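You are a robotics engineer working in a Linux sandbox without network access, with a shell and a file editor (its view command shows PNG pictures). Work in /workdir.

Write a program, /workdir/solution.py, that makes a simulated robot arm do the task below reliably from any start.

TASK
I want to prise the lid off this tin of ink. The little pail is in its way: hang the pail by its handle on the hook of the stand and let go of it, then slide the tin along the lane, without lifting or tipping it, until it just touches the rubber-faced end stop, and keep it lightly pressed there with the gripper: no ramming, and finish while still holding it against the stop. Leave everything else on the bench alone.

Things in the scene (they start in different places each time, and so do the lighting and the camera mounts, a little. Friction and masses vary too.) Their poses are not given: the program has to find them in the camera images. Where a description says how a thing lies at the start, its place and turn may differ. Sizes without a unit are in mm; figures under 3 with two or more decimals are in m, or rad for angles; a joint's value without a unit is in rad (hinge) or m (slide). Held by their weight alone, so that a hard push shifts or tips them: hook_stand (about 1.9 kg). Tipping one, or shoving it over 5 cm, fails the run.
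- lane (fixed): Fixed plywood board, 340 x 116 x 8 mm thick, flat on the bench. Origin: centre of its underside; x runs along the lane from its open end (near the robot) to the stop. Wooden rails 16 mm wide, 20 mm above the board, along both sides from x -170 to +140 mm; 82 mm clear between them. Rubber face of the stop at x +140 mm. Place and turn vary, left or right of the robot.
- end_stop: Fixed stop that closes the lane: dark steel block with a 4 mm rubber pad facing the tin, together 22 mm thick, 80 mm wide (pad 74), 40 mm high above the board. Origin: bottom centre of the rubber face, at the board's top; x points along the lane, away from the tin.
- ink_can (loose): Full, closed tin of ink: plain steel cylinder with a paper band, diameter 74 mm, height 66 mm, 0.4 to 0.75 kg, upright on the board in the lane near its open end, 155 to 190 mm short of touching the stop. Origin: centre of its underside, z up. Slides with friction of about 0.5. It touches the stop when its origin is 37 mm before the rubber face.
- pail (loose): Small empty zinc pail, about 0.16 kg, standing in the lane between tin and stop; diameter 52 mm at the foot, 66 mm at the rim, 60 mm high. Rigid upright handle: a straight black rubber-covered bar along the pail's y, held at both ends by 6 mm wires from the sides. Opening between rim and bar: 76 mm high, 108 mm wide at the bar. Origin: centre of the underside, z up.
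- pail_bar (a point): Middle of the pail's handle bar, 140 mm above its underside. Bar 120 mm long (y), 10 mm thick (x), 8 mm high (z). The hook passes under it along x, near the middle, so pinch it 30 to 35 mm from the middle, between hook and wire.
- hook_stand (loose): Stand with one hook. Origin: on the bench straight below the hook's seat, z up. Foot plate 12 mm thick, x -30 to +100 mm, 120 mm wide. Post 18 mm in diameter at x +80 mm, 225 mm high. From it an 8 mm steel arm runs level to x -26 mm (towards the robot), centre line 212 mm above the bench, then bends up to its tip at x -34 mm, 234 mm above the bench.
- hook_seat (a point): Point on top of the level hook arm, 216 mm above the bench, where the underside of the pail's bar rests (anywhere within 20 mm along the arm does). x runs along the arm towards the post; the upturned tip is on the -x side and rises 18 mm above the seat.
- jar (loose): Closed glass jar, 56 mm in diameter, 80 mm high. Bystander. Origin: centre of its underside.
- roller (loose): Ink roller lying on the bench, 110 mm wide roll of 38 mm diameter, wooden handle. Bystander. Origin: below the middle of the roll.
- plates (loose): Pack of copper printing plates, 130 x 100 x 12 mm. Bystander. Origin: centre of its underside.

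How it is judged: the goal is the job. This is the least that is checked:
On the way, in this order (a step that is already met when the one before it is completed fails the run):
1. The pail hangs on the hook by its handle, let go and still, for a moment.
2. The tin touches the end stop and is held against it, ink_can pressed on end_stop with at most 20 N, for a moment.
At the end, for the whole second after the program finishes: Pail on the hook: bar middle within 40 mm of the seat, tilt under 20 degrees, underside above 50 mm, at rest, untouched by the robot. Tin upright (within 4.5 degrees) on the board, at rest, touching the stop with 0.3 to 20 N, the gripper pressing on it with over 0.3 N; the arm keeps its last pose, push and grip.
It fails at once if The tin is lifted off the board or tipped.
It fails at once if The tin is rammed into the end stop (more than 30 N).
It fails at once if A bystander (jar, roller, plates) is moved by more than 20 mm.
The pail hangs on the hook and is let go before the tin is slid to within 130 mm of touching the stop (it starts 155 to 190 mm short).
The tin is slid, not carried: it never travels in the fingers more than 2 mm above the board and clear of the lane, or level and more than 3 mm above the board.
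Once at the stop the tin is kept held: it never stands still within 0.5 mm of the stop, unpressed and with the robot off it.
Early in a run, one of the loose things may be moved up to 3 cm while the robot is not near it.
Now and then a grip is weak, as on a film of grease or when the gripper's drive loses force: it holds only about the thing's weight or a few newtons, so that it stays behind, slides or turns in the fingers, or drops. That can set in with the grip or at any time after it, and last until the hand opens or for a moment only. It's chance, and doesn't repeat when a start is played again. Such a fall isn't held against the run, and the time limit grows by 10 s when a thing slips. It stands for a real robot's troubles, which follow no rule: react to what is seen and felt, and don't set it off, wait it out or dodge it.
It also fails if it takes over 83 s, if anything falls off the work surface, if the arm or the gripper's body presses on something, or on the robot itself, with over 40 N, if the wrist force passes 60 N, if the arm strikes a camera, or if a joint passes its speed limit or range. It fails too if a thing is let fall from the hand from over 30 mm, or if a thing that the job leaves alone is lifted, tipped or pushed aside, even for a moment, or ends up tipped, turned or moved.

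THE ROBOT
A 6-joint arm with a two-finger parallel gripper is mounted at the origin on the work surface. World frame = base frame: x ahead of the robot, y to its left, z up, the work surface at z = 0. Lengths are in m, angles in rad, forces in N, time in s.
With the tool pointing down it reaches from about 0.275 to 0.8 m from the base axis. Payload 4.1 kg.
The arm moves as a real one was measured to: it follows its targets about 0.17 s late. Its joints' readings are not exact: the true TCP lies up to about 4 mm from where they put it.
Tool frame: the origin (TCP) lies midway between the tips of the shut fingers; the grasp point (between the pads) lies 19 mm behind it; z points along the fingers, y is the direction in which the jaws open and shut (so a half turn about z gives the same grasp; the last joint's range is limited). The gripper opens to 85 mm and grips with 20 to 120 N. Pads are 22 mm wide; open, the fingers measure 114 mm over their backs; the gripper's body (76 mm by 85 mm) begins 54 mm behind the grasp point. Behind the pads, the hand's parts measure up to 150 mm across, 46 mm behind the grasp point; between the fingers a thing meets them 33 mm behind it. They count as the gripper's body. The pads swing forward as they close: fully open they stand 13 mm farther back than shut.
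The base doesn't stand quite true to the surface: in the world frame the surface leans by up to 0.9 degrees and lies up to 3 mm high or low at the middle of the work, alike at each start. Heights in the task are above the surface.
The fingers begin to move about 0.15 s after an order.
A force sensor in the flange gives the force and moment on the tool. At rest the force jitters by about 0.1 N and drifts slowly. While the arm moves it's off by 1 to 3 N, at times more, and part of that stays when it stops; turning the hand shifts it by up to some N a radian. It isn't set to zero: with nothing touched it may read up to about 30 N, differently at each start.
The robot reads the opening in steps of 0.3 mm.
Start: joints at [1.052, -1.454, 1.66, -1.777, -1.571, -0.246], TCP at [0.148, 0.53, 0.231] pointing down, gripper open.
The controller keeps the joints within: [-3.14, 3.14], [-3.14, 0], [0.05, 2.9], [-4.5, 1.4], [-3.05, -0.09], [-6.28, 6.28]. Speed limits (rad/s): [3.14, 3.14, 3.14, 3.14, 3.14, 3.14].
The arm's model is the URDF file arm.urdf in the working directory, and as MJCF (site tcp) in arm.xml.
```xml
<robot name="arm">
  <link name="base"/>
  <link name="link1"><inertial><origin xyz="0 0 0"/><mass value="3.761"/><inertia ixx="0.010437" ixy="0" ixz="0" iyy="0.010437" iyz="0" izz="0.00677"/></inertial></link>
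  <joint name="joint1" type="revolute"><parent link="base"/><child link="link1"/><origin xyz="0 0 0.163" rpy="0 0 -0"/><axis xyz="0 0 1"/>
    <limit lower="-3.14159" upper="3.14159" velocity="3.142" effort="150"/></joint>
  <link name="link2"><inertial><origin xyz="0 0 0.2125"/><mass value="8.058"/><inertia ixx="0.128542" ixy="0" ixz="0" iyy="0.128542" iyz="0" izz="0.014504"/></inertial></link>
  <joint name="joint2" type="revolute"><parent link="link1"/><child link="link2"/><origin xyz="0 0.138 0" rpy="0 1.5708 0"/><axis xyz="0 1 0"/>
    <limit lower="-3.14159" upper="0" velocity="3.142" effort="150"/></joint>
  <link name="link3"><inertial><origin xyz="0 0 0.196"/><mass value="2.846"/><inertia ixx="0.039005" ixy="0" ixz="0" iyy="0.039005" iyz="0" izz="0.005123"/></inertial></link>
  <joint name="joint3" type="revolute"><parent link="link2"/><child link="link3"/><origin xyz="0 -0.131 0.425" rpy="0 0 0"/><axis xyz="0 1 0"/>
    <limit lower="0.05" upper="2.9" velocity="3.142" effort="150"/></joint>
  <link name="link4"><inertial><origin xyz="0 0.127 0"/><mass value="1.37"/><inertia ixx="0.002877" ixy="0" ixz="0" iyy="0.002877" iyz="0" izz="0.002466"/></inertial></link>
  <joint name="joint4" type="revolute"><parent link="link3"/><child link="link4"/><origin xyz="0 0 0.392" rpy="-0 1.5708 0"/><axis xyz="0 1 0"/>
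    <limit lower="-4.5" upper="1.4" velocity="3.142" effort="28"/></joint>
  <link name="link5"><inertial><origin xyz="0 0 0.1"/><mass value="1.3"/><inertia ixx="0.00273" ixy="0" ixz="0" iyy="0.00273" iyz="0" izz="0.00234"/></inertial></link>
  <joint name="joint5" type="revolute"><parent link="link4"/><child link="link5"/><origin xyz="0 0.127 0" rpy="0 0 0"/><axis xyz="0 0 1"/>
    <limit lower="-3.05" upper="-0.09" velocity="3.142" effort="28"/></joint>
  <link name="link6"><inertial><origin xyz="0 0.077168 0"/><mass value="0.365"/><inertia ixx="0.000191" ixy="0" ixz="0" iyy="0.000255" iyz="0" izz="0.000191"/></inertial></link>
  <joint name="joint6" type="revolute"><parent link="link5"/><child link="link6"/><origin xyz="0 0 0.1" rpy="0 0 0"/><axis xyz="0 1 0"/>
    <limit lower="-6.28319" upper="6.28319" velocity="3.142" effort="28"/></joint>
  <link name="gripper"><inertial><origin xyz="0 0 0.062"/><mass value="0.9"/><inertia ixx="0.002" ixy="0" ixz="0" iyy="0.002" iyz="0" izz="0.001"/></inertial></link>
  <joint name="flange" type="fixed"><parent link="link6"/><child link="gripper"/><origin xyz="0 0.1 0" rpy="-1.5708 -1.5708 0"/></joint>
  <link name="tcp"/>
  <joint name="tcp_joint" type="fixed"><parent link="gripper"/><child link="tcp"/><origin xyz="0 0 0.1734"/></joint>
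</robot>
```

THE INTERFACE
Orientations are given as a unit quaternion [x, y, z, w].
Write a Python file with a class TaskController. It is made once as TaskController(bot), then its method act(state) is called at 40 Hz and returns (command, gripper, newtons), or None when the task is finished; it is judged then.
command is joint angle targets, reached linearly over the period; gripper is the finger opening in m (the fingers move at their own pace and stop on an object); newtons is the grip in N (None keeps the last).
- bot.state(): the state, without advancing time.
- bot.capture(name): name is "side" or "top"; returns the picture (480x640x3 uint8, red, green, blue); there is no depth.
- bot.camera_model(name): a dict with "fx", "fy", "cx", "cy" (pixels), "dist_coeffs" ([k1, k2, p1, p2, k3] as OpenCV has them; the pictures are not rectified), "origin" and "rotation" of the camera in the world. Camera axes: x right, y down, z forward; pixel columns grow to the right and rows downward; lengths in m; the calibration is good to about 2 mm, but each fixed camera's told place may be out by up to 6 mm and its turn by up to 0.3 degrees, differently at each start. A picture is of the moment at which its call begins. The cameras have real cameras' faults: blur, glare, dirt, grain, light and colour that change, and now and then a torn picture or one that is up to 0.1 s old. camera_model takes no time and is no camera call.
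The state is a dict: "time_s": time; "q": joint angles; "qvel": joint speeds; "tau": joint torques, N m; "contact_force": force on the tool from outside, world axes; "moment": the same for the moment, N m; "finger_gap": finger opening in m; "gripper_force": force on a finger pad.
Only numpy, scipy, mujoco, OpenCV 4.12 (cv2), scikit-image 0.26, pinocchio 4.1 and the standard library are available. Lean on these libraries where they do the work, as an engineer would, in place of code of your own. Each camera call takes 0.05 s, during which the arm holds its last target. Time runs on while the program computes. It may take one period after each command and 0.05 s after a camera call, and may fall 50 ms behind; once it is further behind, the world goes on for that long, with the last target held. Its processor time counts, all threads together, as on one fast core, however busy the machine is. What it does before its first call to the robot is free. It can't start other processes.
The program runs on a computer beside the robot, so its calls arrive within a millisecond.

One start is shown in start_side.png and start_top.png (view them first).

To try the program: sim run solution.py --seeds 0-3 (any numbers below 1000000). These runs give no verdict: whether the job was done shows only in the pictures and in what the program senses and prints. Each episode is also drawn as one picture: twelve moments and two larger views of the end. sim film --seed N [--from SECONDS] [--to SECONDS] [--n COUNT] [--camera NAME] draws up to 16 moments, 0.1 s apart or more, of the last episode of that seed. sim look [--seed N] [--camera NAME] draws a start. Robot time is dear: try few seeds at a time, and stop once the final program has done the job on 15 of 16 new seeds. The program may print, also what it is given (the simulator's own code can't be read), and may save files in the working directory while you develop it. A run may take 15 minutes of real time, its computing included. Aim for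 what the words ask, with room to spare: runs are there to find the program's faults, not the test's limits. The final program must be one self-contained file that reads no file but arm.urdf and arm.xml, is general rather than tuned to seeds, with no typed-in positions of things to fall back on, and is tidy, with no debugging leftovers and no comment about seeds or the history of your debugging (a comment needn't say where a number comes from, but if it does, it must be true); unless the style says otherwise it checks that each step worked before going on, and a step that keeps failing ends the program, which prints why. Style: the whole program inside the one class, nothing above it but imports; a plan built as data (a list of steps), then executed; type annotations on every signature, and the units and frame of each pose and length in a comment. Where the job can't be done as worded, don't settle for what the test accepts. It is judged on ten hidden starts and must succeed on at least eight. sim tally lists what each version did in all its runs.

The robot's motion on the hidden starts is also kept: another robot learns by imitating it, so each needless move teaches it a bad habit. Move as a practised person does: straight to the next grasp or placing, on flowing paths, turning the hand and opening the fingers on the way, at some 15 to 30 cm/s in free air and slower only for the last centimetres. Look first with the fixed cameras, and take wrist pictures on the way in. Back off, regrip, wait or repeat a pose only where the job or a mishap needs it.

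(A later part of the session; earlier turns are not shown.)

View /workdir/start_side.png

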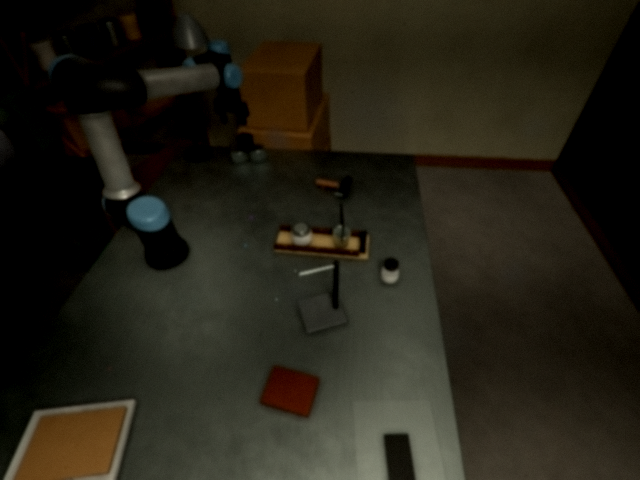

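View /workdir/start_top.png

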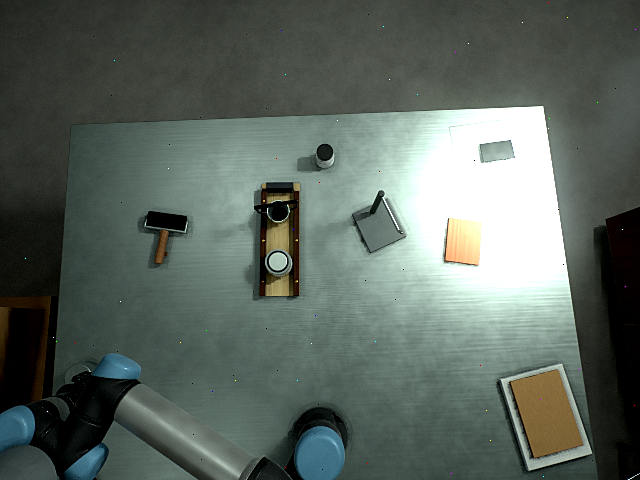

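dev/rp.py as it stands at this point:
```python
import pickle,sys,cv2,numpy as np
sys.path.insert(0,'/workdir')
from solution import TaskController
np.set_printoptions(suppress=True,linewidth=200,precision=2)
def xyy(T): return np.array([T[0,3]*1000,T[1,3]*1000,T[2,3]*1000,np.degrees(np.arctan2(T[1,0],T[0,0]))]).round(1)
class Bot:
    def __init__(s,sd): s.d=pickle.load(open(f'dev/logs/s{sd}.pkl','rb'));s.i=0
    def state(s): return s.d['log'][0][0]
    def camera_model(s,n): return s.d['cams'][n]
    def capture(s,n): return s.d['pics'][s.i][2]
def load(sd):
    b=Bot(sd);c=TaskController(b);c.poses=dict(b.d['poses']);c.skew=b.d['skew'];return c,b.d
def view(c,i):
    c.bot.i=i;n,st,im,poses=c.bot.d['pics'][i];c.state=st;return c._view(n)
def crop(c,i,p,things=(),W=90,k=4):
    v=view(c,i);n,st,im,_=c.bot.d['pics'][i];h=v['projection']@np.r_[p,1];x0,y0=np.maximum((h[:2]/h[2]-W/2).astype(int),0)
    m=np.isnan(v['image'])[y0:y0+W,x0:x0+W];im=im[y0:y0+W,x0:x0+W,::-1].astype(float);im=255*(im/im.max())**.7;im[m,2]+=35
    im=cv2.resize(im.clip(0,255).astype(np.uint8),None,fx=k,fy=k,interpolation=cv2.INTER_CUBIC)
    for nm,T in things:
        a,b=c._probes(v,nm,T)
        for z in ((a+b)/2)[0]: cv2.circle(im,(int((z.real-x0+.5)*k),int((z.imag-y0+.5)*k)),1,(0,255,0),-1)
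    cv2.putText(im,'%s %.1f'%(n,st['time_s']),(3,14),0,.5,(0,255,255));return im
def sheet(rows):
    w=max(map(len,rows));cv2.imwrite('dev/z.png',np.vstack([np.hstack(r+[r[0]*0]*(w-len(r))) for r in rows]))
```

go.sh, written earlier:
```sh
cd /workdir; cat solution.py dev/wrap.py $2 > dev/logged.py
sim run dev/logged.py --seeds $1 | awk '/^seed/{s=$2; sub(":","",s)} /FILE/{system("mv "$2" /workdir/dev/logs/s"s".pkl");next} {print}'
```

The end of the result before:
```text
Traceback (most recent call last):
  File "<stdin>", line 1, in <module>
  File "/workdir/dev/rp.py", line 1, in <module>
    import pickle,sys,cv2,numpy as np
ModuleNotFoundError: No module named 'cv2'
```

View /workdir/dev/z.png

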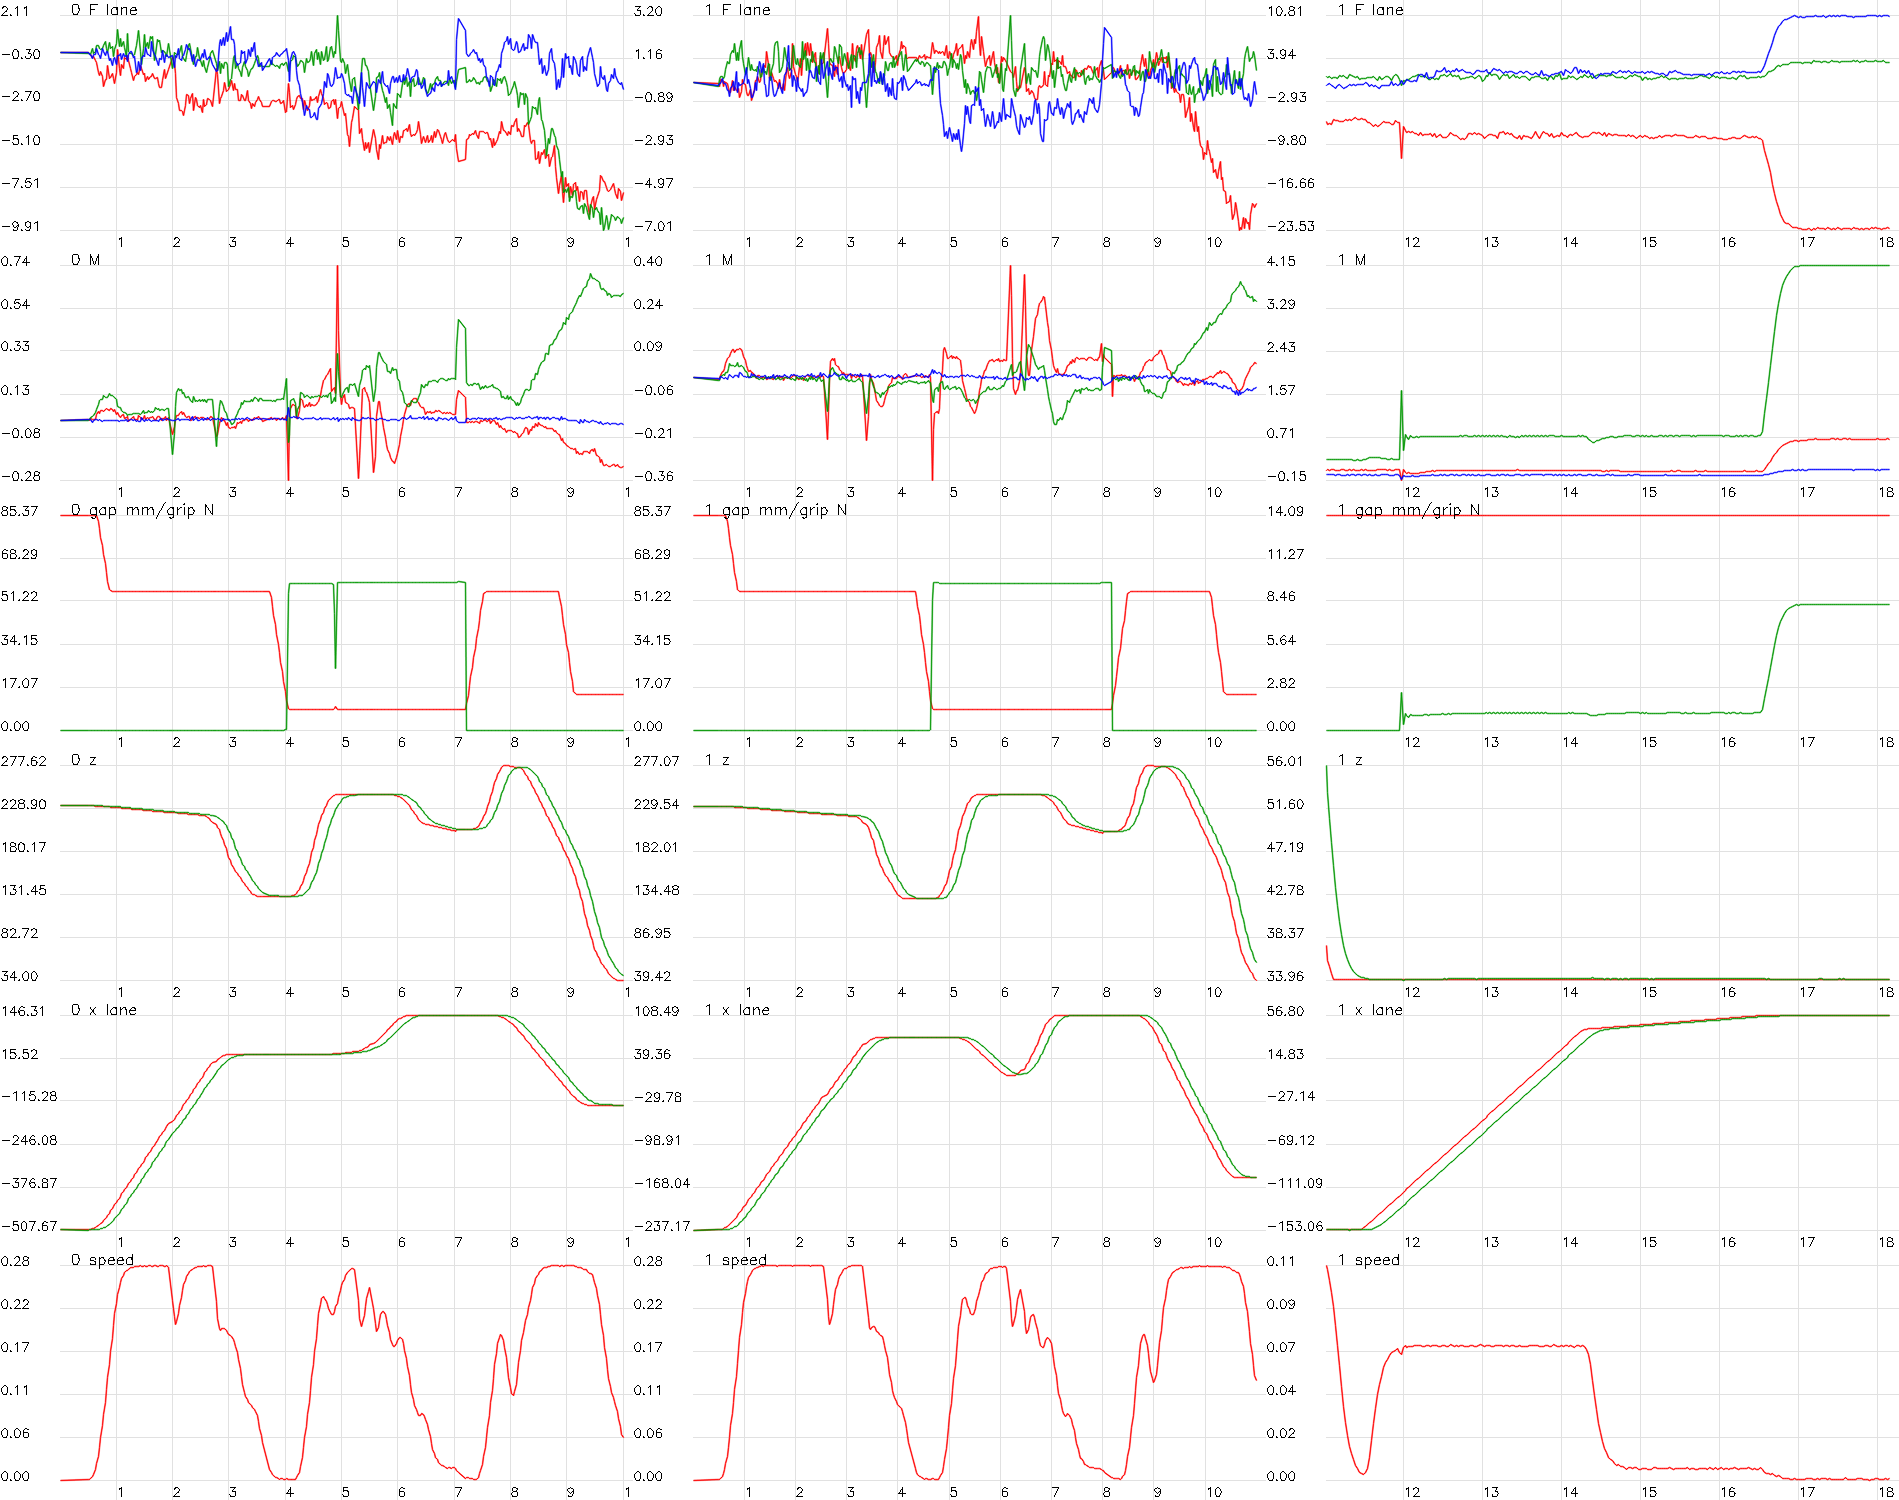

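```bash
cd /workdir; cat > dev/an.py <<'E'
from rp import *
rows=[]
for sd in sys.argv[1:]:
    c,d=load(sd);S=c.poses['stand'];p=S[:3,3]+(0,0,.13)
    rows.append([crop(c,i,p,[('stand',S)] if i<10 else [],W=100,k=3) for i in (8,10,12,13,-2,-1)])
    G=S@c._pose(c._span(.02,.002),c._span(.014,.001),.22,c._span(.15,.03),0,c._span(.2,.02))@c._pose(z=-.14)
    o=[]
    for i in range(-15,-1):
        s=c._scores([view(c,i)],'pail',G);T=np.linalg.inv(S)@G[s.argmax()]@c._pose(z=.14);o.append([s.max(),*xyy(T)[[0,1,3]],np.degrees(T[2,1])])
    o=np.array(o);print(sd,o.mean(0),o[:,4].round(0))
    L=d['log'];z=[l[2][2,3] for a,l in zip(L,L[1:]) if a[3]==0 and l[3]>0];print('  seat z',z,S[:2,3],'end x',c._lane_x(L[-1][2]))
sheet(rows)
E
python dev/an.py 2 3 4 5 6 7
```

View /workdir/dev/z.png

```text
2 [ 0.59  4.    5.   -1.46 -1.39] [-1. -2. -1. -1. -2. -2. -1.  1. -2. -1.  0. -1. -2. -2.]
  seat z [np.float64(0.19431379004503807)] [ 0.58 -0.24] end x 0.04890299832987077
3 [ 0.56  6.    5.79 -1.7  -2.13] [-2. -2. -2. -2. -2. -2. -2. -2. -2.  0. -2. -2. -2. -2.]
  seat z [np.float64(0.2059080151079651)] [0.61 0.23] end x 0.05306987159946708
4 [ 0.58 -4.    0.    1.7   0.  ] [0. 0. 0. 0. 0. 0. 0. 0. 0. 0. 0. 0. 0. 0.]
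  seat z [np.float64(0.20127034780698316)] [ 0.61 -0.22] end x 0.055567246962013817
5 [ 0.38  2.   -0.79 -1.7   2.05] [1. 2. 2. 2. 2. 2. 1. 2. 2. 1. 2. 2. 2. 2.]
  seat z [np.float64(0.20472005796581827)] [0.45 0.27] end x 0.05794430076628476
6 [ 0.44  2.   -4.79  1.7   3.93] [5. 3. 3. 3. 5. 3. 3. 5. 3. 5. 5. 3. 3. 5.]
  seat z [np.float64(0.19456224490125376)] [ 0.48 -0.16] end x 0.055131075502089566
7 [ 0.63 -2.    2.   -0.24  0.  ] [0. 0. 0. 0. 0. 0. 0. 0. 0. 0. 0. 0. 0. 0.]
  seat z [np.float64(0.20584252056417454)] [0.62 0.24] end x 0.057940731613538465
```

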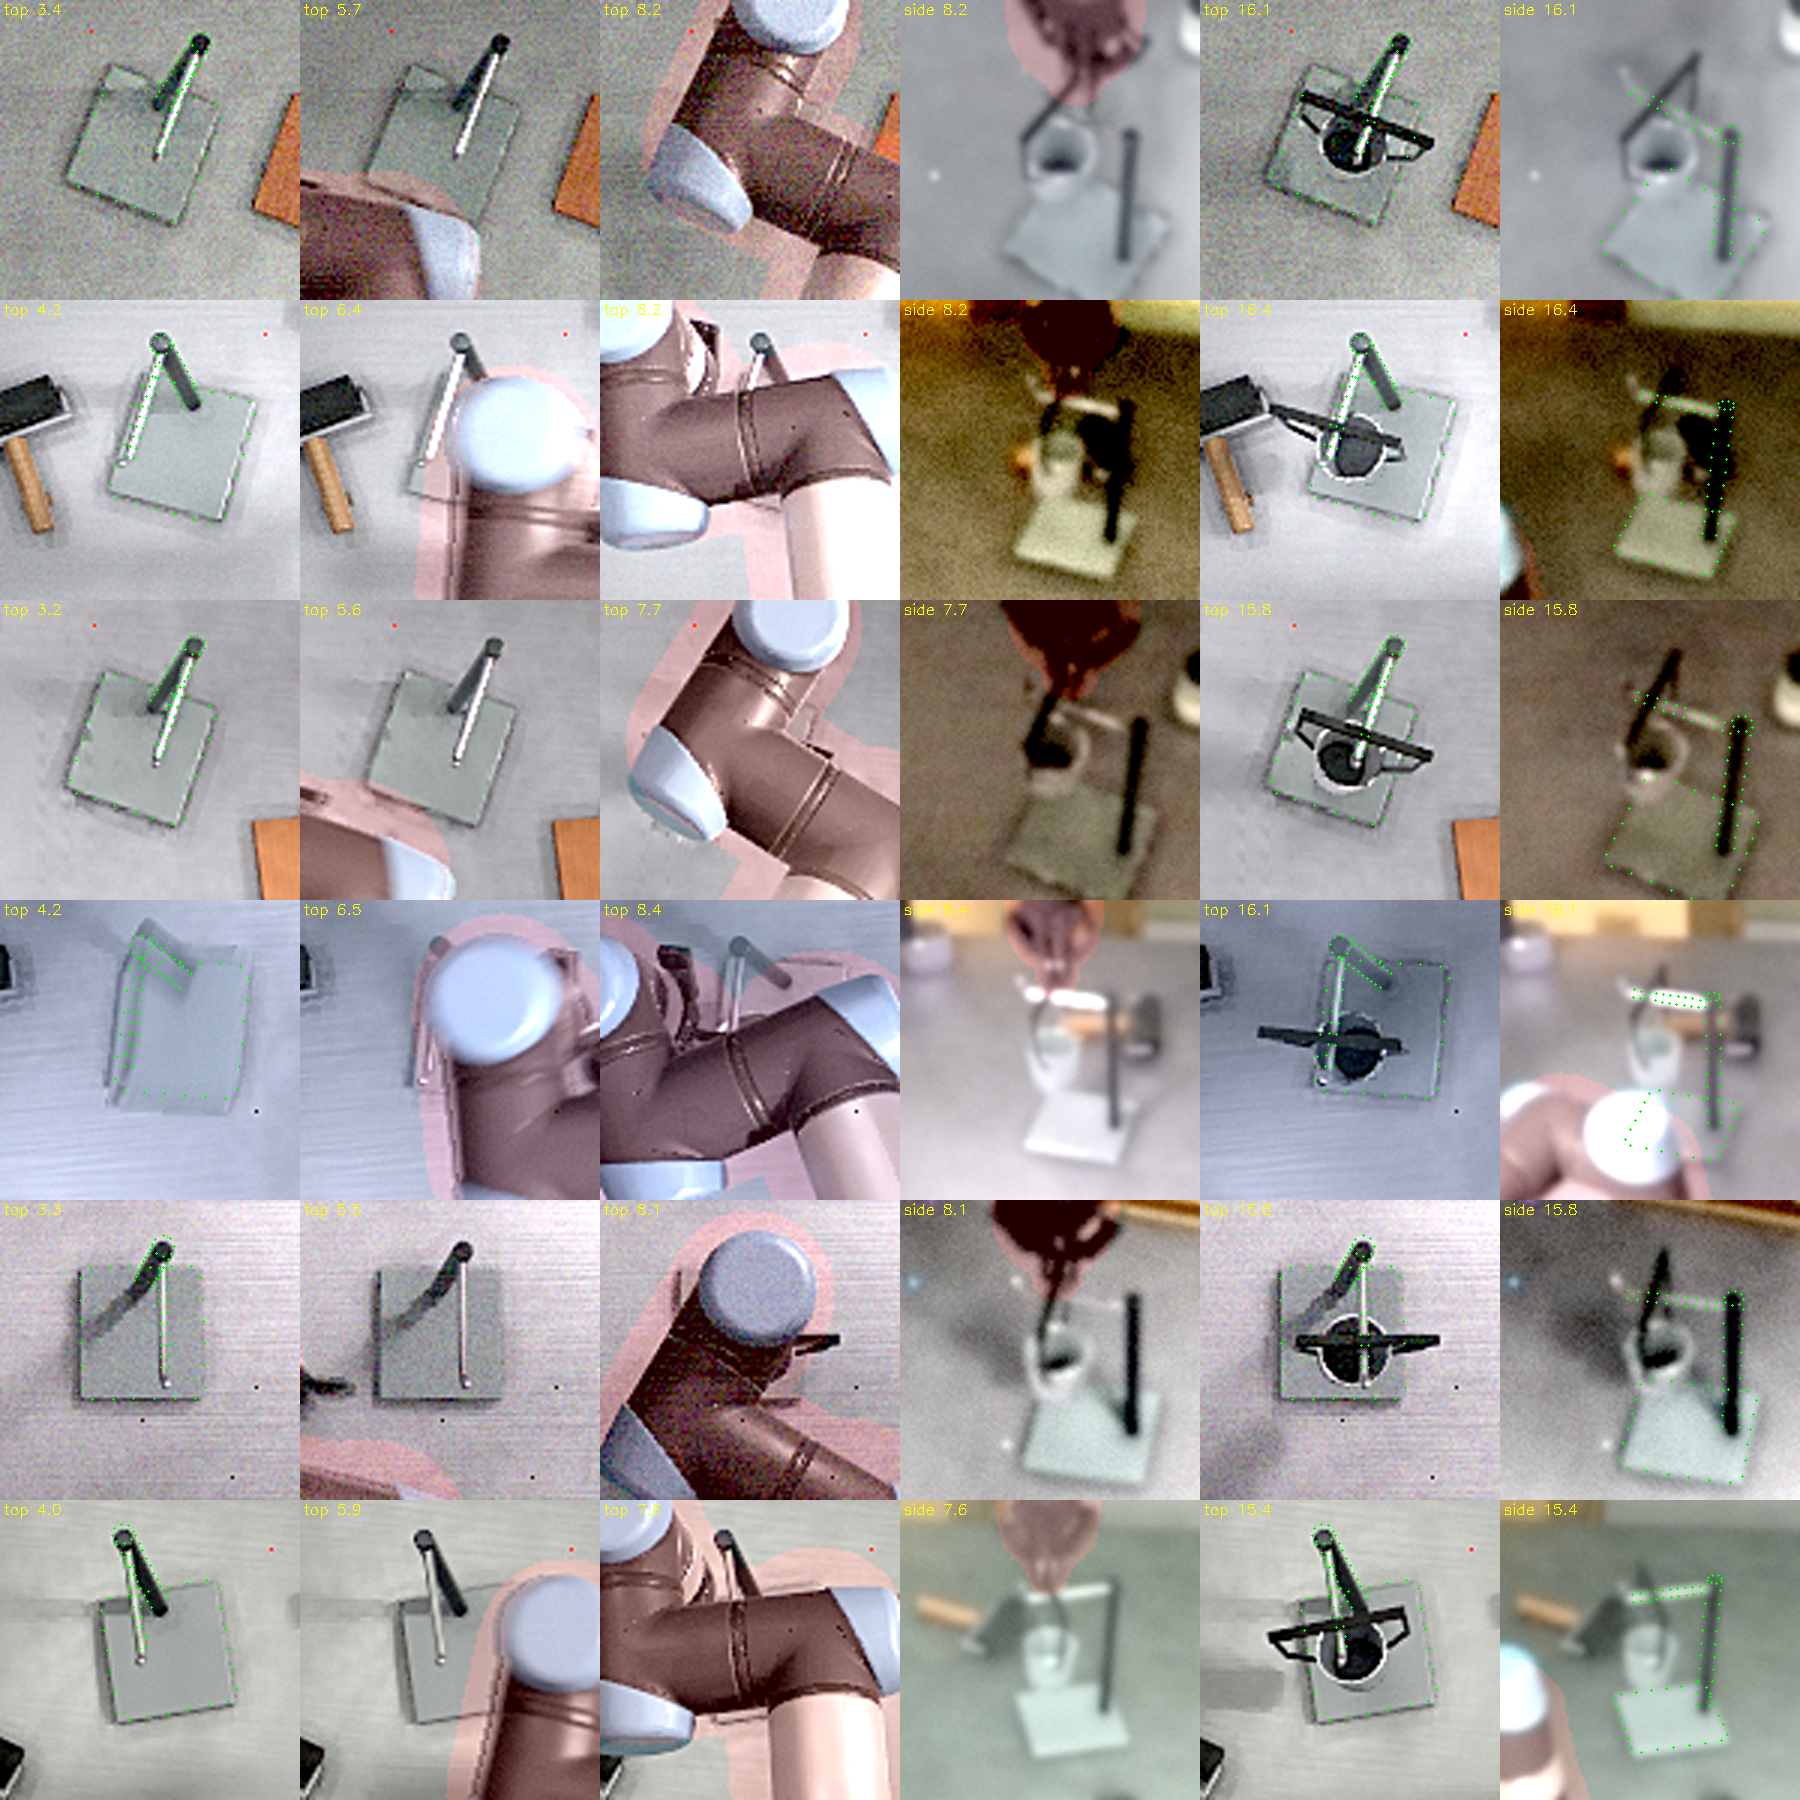

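```bash
cd /workdir; cat > dev/drop.py <<'E'

_W=TaskController
class TaskController(_W):
    t0=None
    def hook(s,r):
        if s.t0 is None and s.state['gripper_force']>20: s.t0=s.state['time_s']+0.5+(abs(s.poses['lane'][0,3])*1e5%1)*1.6; print('drop at',s.t0)
        if s.t0 and 0<s.state['time_s']-s.t0<.3: return r[0],0.0108,r[2]
        return r
    def _execute(s,plan):
        yield from super()._execute(plan[:3])
        b=np.arctan2(s.tcp[1,3],s.tcp[0,3])-.5;g=s.tcp.copy();g[:3,3]=.38*np.cos(b),.38*np.sin(b),.3
        yield from s._move([np.r_[s.tcp[:2,3],.3]],g)
        yield from s._wait(.5)
        s._view('top');s._view('side')
E
bash dev/go.sh 8-13 dev/drop.py | grep -v stay
cat > dev/t.py <<'E'
from rp import *
r=[]
for sd in range(8,14):
    c,d=load(sd);p=[l[2][:3,3] for l in d['log'] if l[0]['gripper_force']>5 and l[0]['finger_gap']>.005][-1]*(1,1,0)
    r+=[crop(c,i,p,W=150,k=3) for i in(-2,-1)]
sheet([r[:4],r[4:8],r[8:]])
E
python dev/t.py
```

View /workdir/dev/z.png

```text
seed 8: ran (8.23 s, 0.16 s of it while the program computed)
  peaks (forces smoothed over 0.04 s; joint_speed as a share of its limit): {'wrist_N': 2.7, 'joint_speed': 0.22}
  printed:
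    {'tin': [365.4, 311.3, 8.0, 0.0], 'lane': [436.4, 323.8, 0.0, 9.8], 'pail': [477.6, 334.2, 8.0, -2.9], 'stand': [565.5, -154.2, 0.0, -1.8]}
      0.5 s  survey: done
    drop at 4.248352970347461
      3.4 s  grasp pail: done
      4.8 s  carry pail: the pail slipped out of the fingers
seed 9: ran (11.27 s, 0.17 s of it while the program computed)
  peaks (forces smoothed over 0.04 s; joint_speed as a share of its limit): {'wrist_N': 2.5, 'joint_speed': 0.28}
  printed:
    {'tin': [415.1, -297.7, 8.0, 0.0], 'lane': [485.0, -285.8, 0.0, 9.2], 'pail': [549.6, -273.1, 8.0, -0.7], 'stand': [673.6, 109.3, 0.0, 1.0]}
      0.5 s  survey: done
    drop at 6.836487449286505
      5.2 s  grasp pail: done
      7.4 s  carry pail: the pail slipped out of the fingers
seed 10: ran (8.85 s, 0.17 s of it while the program computed)
  peaks (forces smoothed over 0.04 s; joint_speed as a share of its limit): {'wrist_N': 2.33, 'joint_speed': 0.4}
  printed:
    {'tin': [454.4, 118.6, 8.0, 0.0], 'lane': [509.9, 106.2, 0.0, -12.2], 'pail': [570.9, 94.2, 8.0, -31.6], 'stand': [485.5, -243.3, 0.0, 10.8]}
      0.5 s  survey: done
    drop at 4.964707946730778
      4.2 s  grasp pail: done
      5.5 s  carry pail: the pail slipped out of the fingers
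seed 11: ran (9.69 s, 0.17 s of it while the program computed)
  peaks (forces smoothed over 0.04 s; joint_speed as a share of its limit): {'wrist_N': 2.58, 'joint_speed': 0.23}
  printed:
    {'tin': [449.1, 132.9, 8.0, 0.0], 'lane': [513.0, 115.1, 0.0, -16.2], 'pail': [555.6, 100.0, 8.0, -8.8], 'stand': [460.5, -93.1, 0.0, -7.8]}
      0.5 s  survey: done
    drop at 5.763883161578141
      4.1 s  grasp pail: done
      6.3 s  carry pail: the pail slipped out of the fingers
seed 12: ran (10.88 s, 0.16 s of it while the program computed)
  peaks (forces smoothed over 0.04 s; joint_speed as a share of its limit): {'wrist_N': 2.86, 'joint_speed': 0.25}
  printed:
    {'tin': [393.1, -174.1, 8.0, 0.0], 'lane': [451.2, -182.1, 0.0, -11.3], 'pail': [495.3, -191.8, 8.0, -13.1], 'stand': [493.6, 138.7, 0.0, -14.3]}
      0.5 s  survey: done
    drop at 6.828127478844673
      4.8 s  grasp pail: done
      7.4 s  carry pail: the pail slipped out of the fingers
seed 13: ran (9.97 s, 0.14 s of it while the program computed)
  peaks (forces smoothed over 0.04 s; joint_speed as a share of its limit): {'wrist_N': 2.37, 'joint_speed': 0.24}
  printed:
    {'tin': [467.9, -117.8, 8.0, 0.0], 'lane': [523.2, -124.4, 0.0, -8.2], 'pail': [574.2, -130.8, 8.0, -6.4], 'stand': [471.8, 233.2, 0.0, -7.8]}
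      0.5 s  survey: done
    drop at 6.061866399155278
      4.8 s  grasp pail: done
      6.6 s  carry pail: the pail slipped out of the fingers
seed 8 drawn, picture: /workdir/pics/film_38_8.png
seed 9 drawn, picture: /workdir/pics/film_38_9.png
seed 10 drawn, picture: /workdir/pics/film_38_10.png
seed 11 drawn, picture: /workdir/pics/film_38_11.png
seed 12 drawn, picture: /workdir/pics/film_38_12.png
seed 13 drawn, picture: /workdir/pics/film_38_13.png
6 run
```

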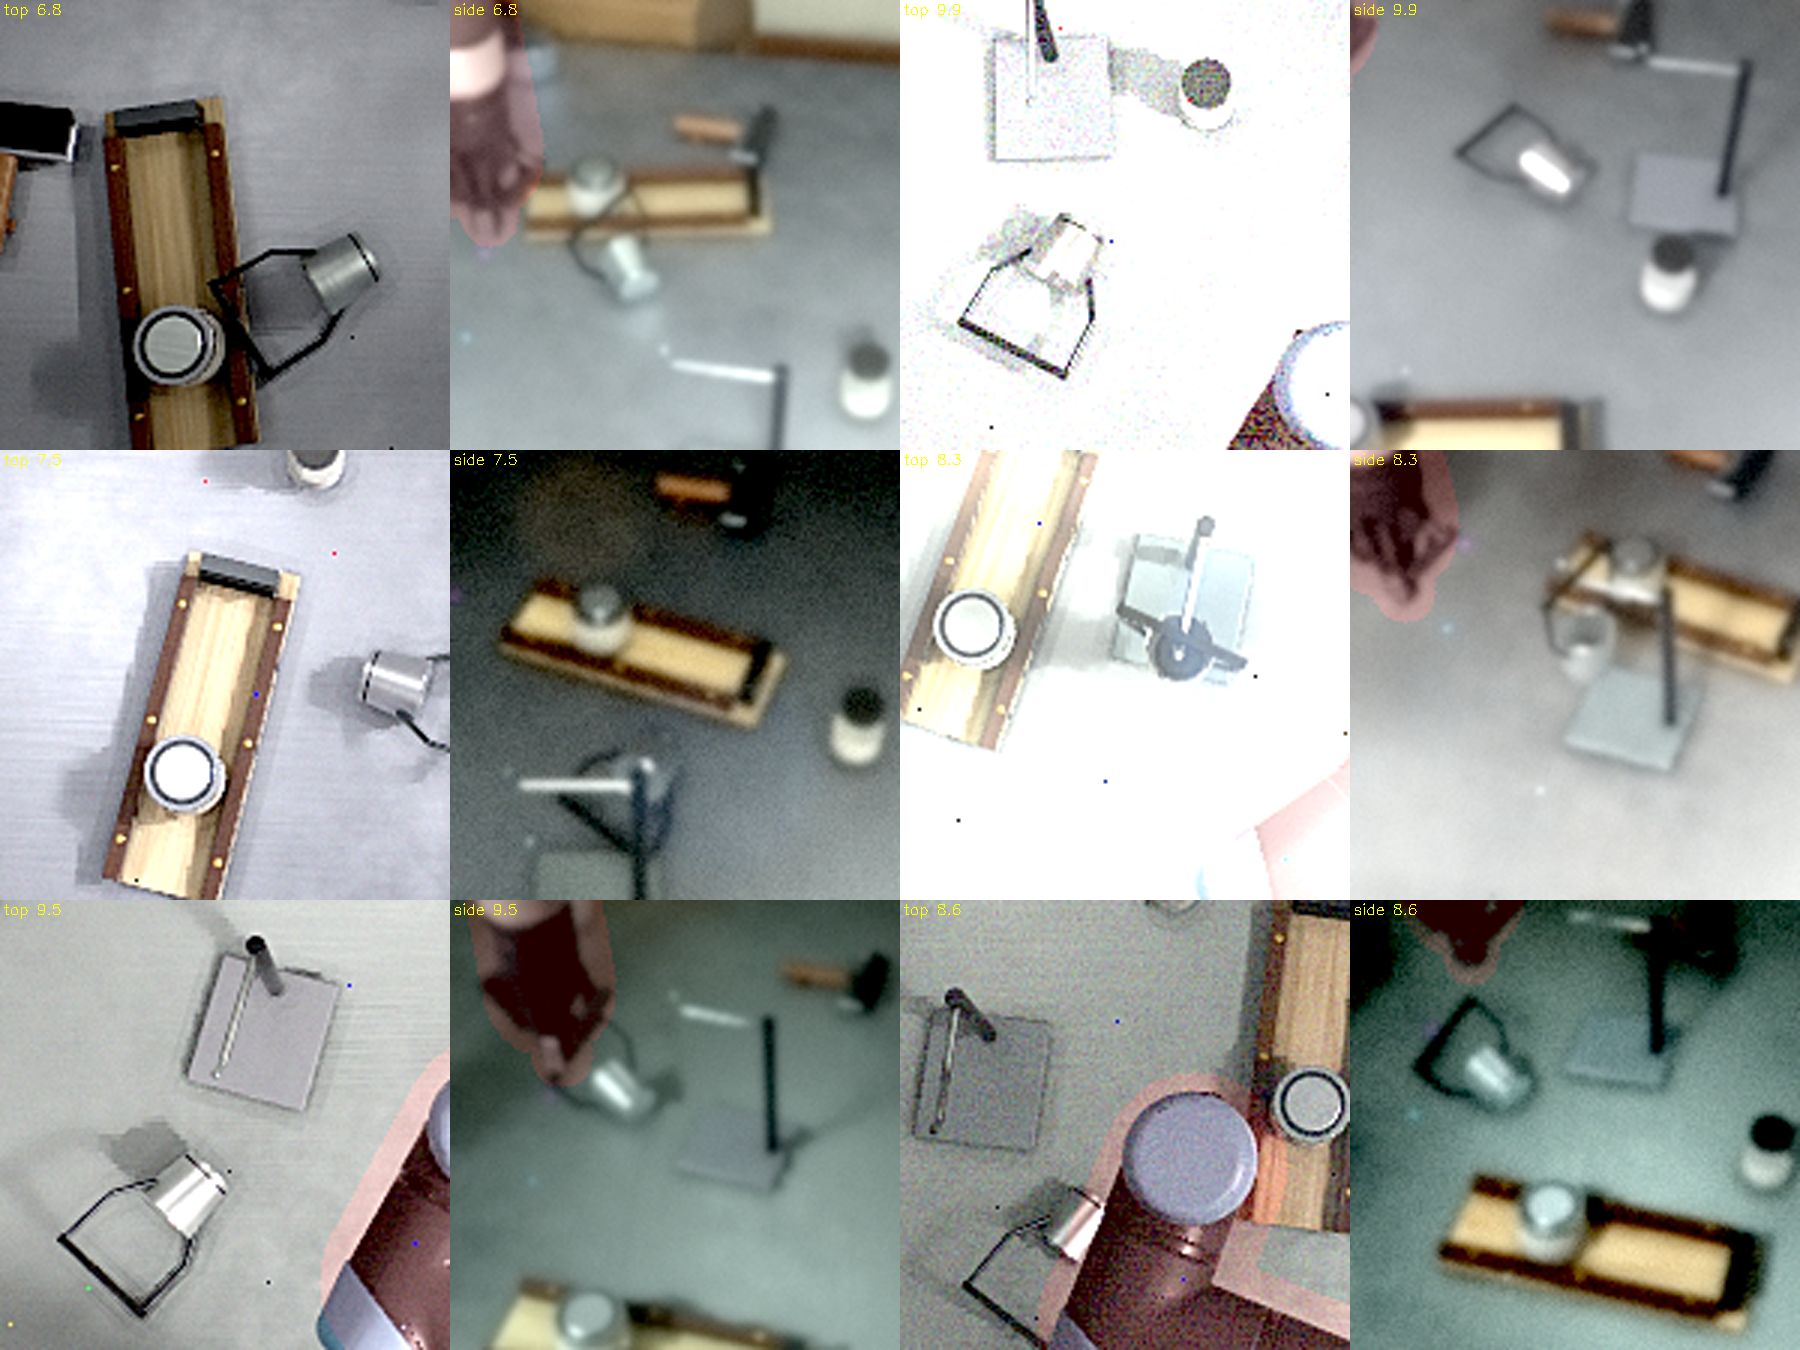

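```bash
cd /workdir; for s in 8 9 10 11 12 13; do cp dev/logs/s$s.pkl dev/logs/sd$s.pkl; done; cat > dev/t.py <<'E'
from rp import *
import time
r=[];acc=0
for sd in (8,9,10,12,13):
    c,d=load('d%d'%sd);c.models['pail']=c.models['pail'][:-32]
    vs=[view(c,-2),view(c,-1)];t=time.process_time()
    G=c._product(c._bench(.006)@c._pose(z=.005),c._pose(yaw=np.arange(0,6.28,.1),pitch=1.9)@c._pose(z=-.14))
    T=c._peaks(vs[:1],'pail',G,1)[0]
    for st in [.004]*5+[.002]*5+[.001]*5:
        o=c._span(st,st);G=T@c._pose(z=.1)@c._pose(o,o,o,o*15,o*15,o*15)@c._pose(z=-.1);s=c._scores(vs,'pail',G);T=G[s.argmax()]
    print(sd,time.process_time()-t,s.max(),'bar',xyy(T@c._pose(z=.14)),'tilt',np.degrees(np.arccos(T[2,2])),'roll',np.degrees(T[2,1]))
    r+=[crop(c,i,(T@c._pose(z=.08))[:3,3],[('pail',T)],W=90,k=5) for i in(-2,-1)]
    Y,Z=np.meshgrid(np.arange(-225,225)*.0004,.16-np.arange(450)*.0004);h=np.stack([Y*0,Y,Z,Y*0+1],-1)@(vs[0]['projection']@c.skew['top','pail']@T).T
    acc=acc+cv2.remap(d['pics'][-2][2],(h[...,:2]/h[...,2:]).astype(np.float32),None,cv2.INTER_CUBIC)/5
sheet([r[:4],r[4:8],r[8:]+[acc.astype(np.uint8)]])
E
python dev/t.py
```

View /workdir/dev/z.png

```text
8 6.62223845 0.362204595712515 bar [ 514.2 -415.6   -5.3  -88.3] tilt 112.28893737963121 roll -0.6347205649133852
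9 6.809017807999999 0.6404631688044622 bar [470.4 161.7  45.1 166.1] tilt 83.90086340144043 roll 1.6873862993852429
10 6.475186445999999 0.41121049294104944 bar [ 528.7 -404.6   -4.8  -87.3] tilt 113.31869689389598 roll -1.145908052671642
12 6.355981654000001 0.4617340307969313 bar [276.2 292.4 -13.9 -72.3] tilt 98.99830078577067 roll 5.68717394506843
13 6.2134385330000015 0.37022323608398433 bar [267.5 175.3   1.2 -53.8] tilt 109.75222363362819 roll 4.942327849096253
```

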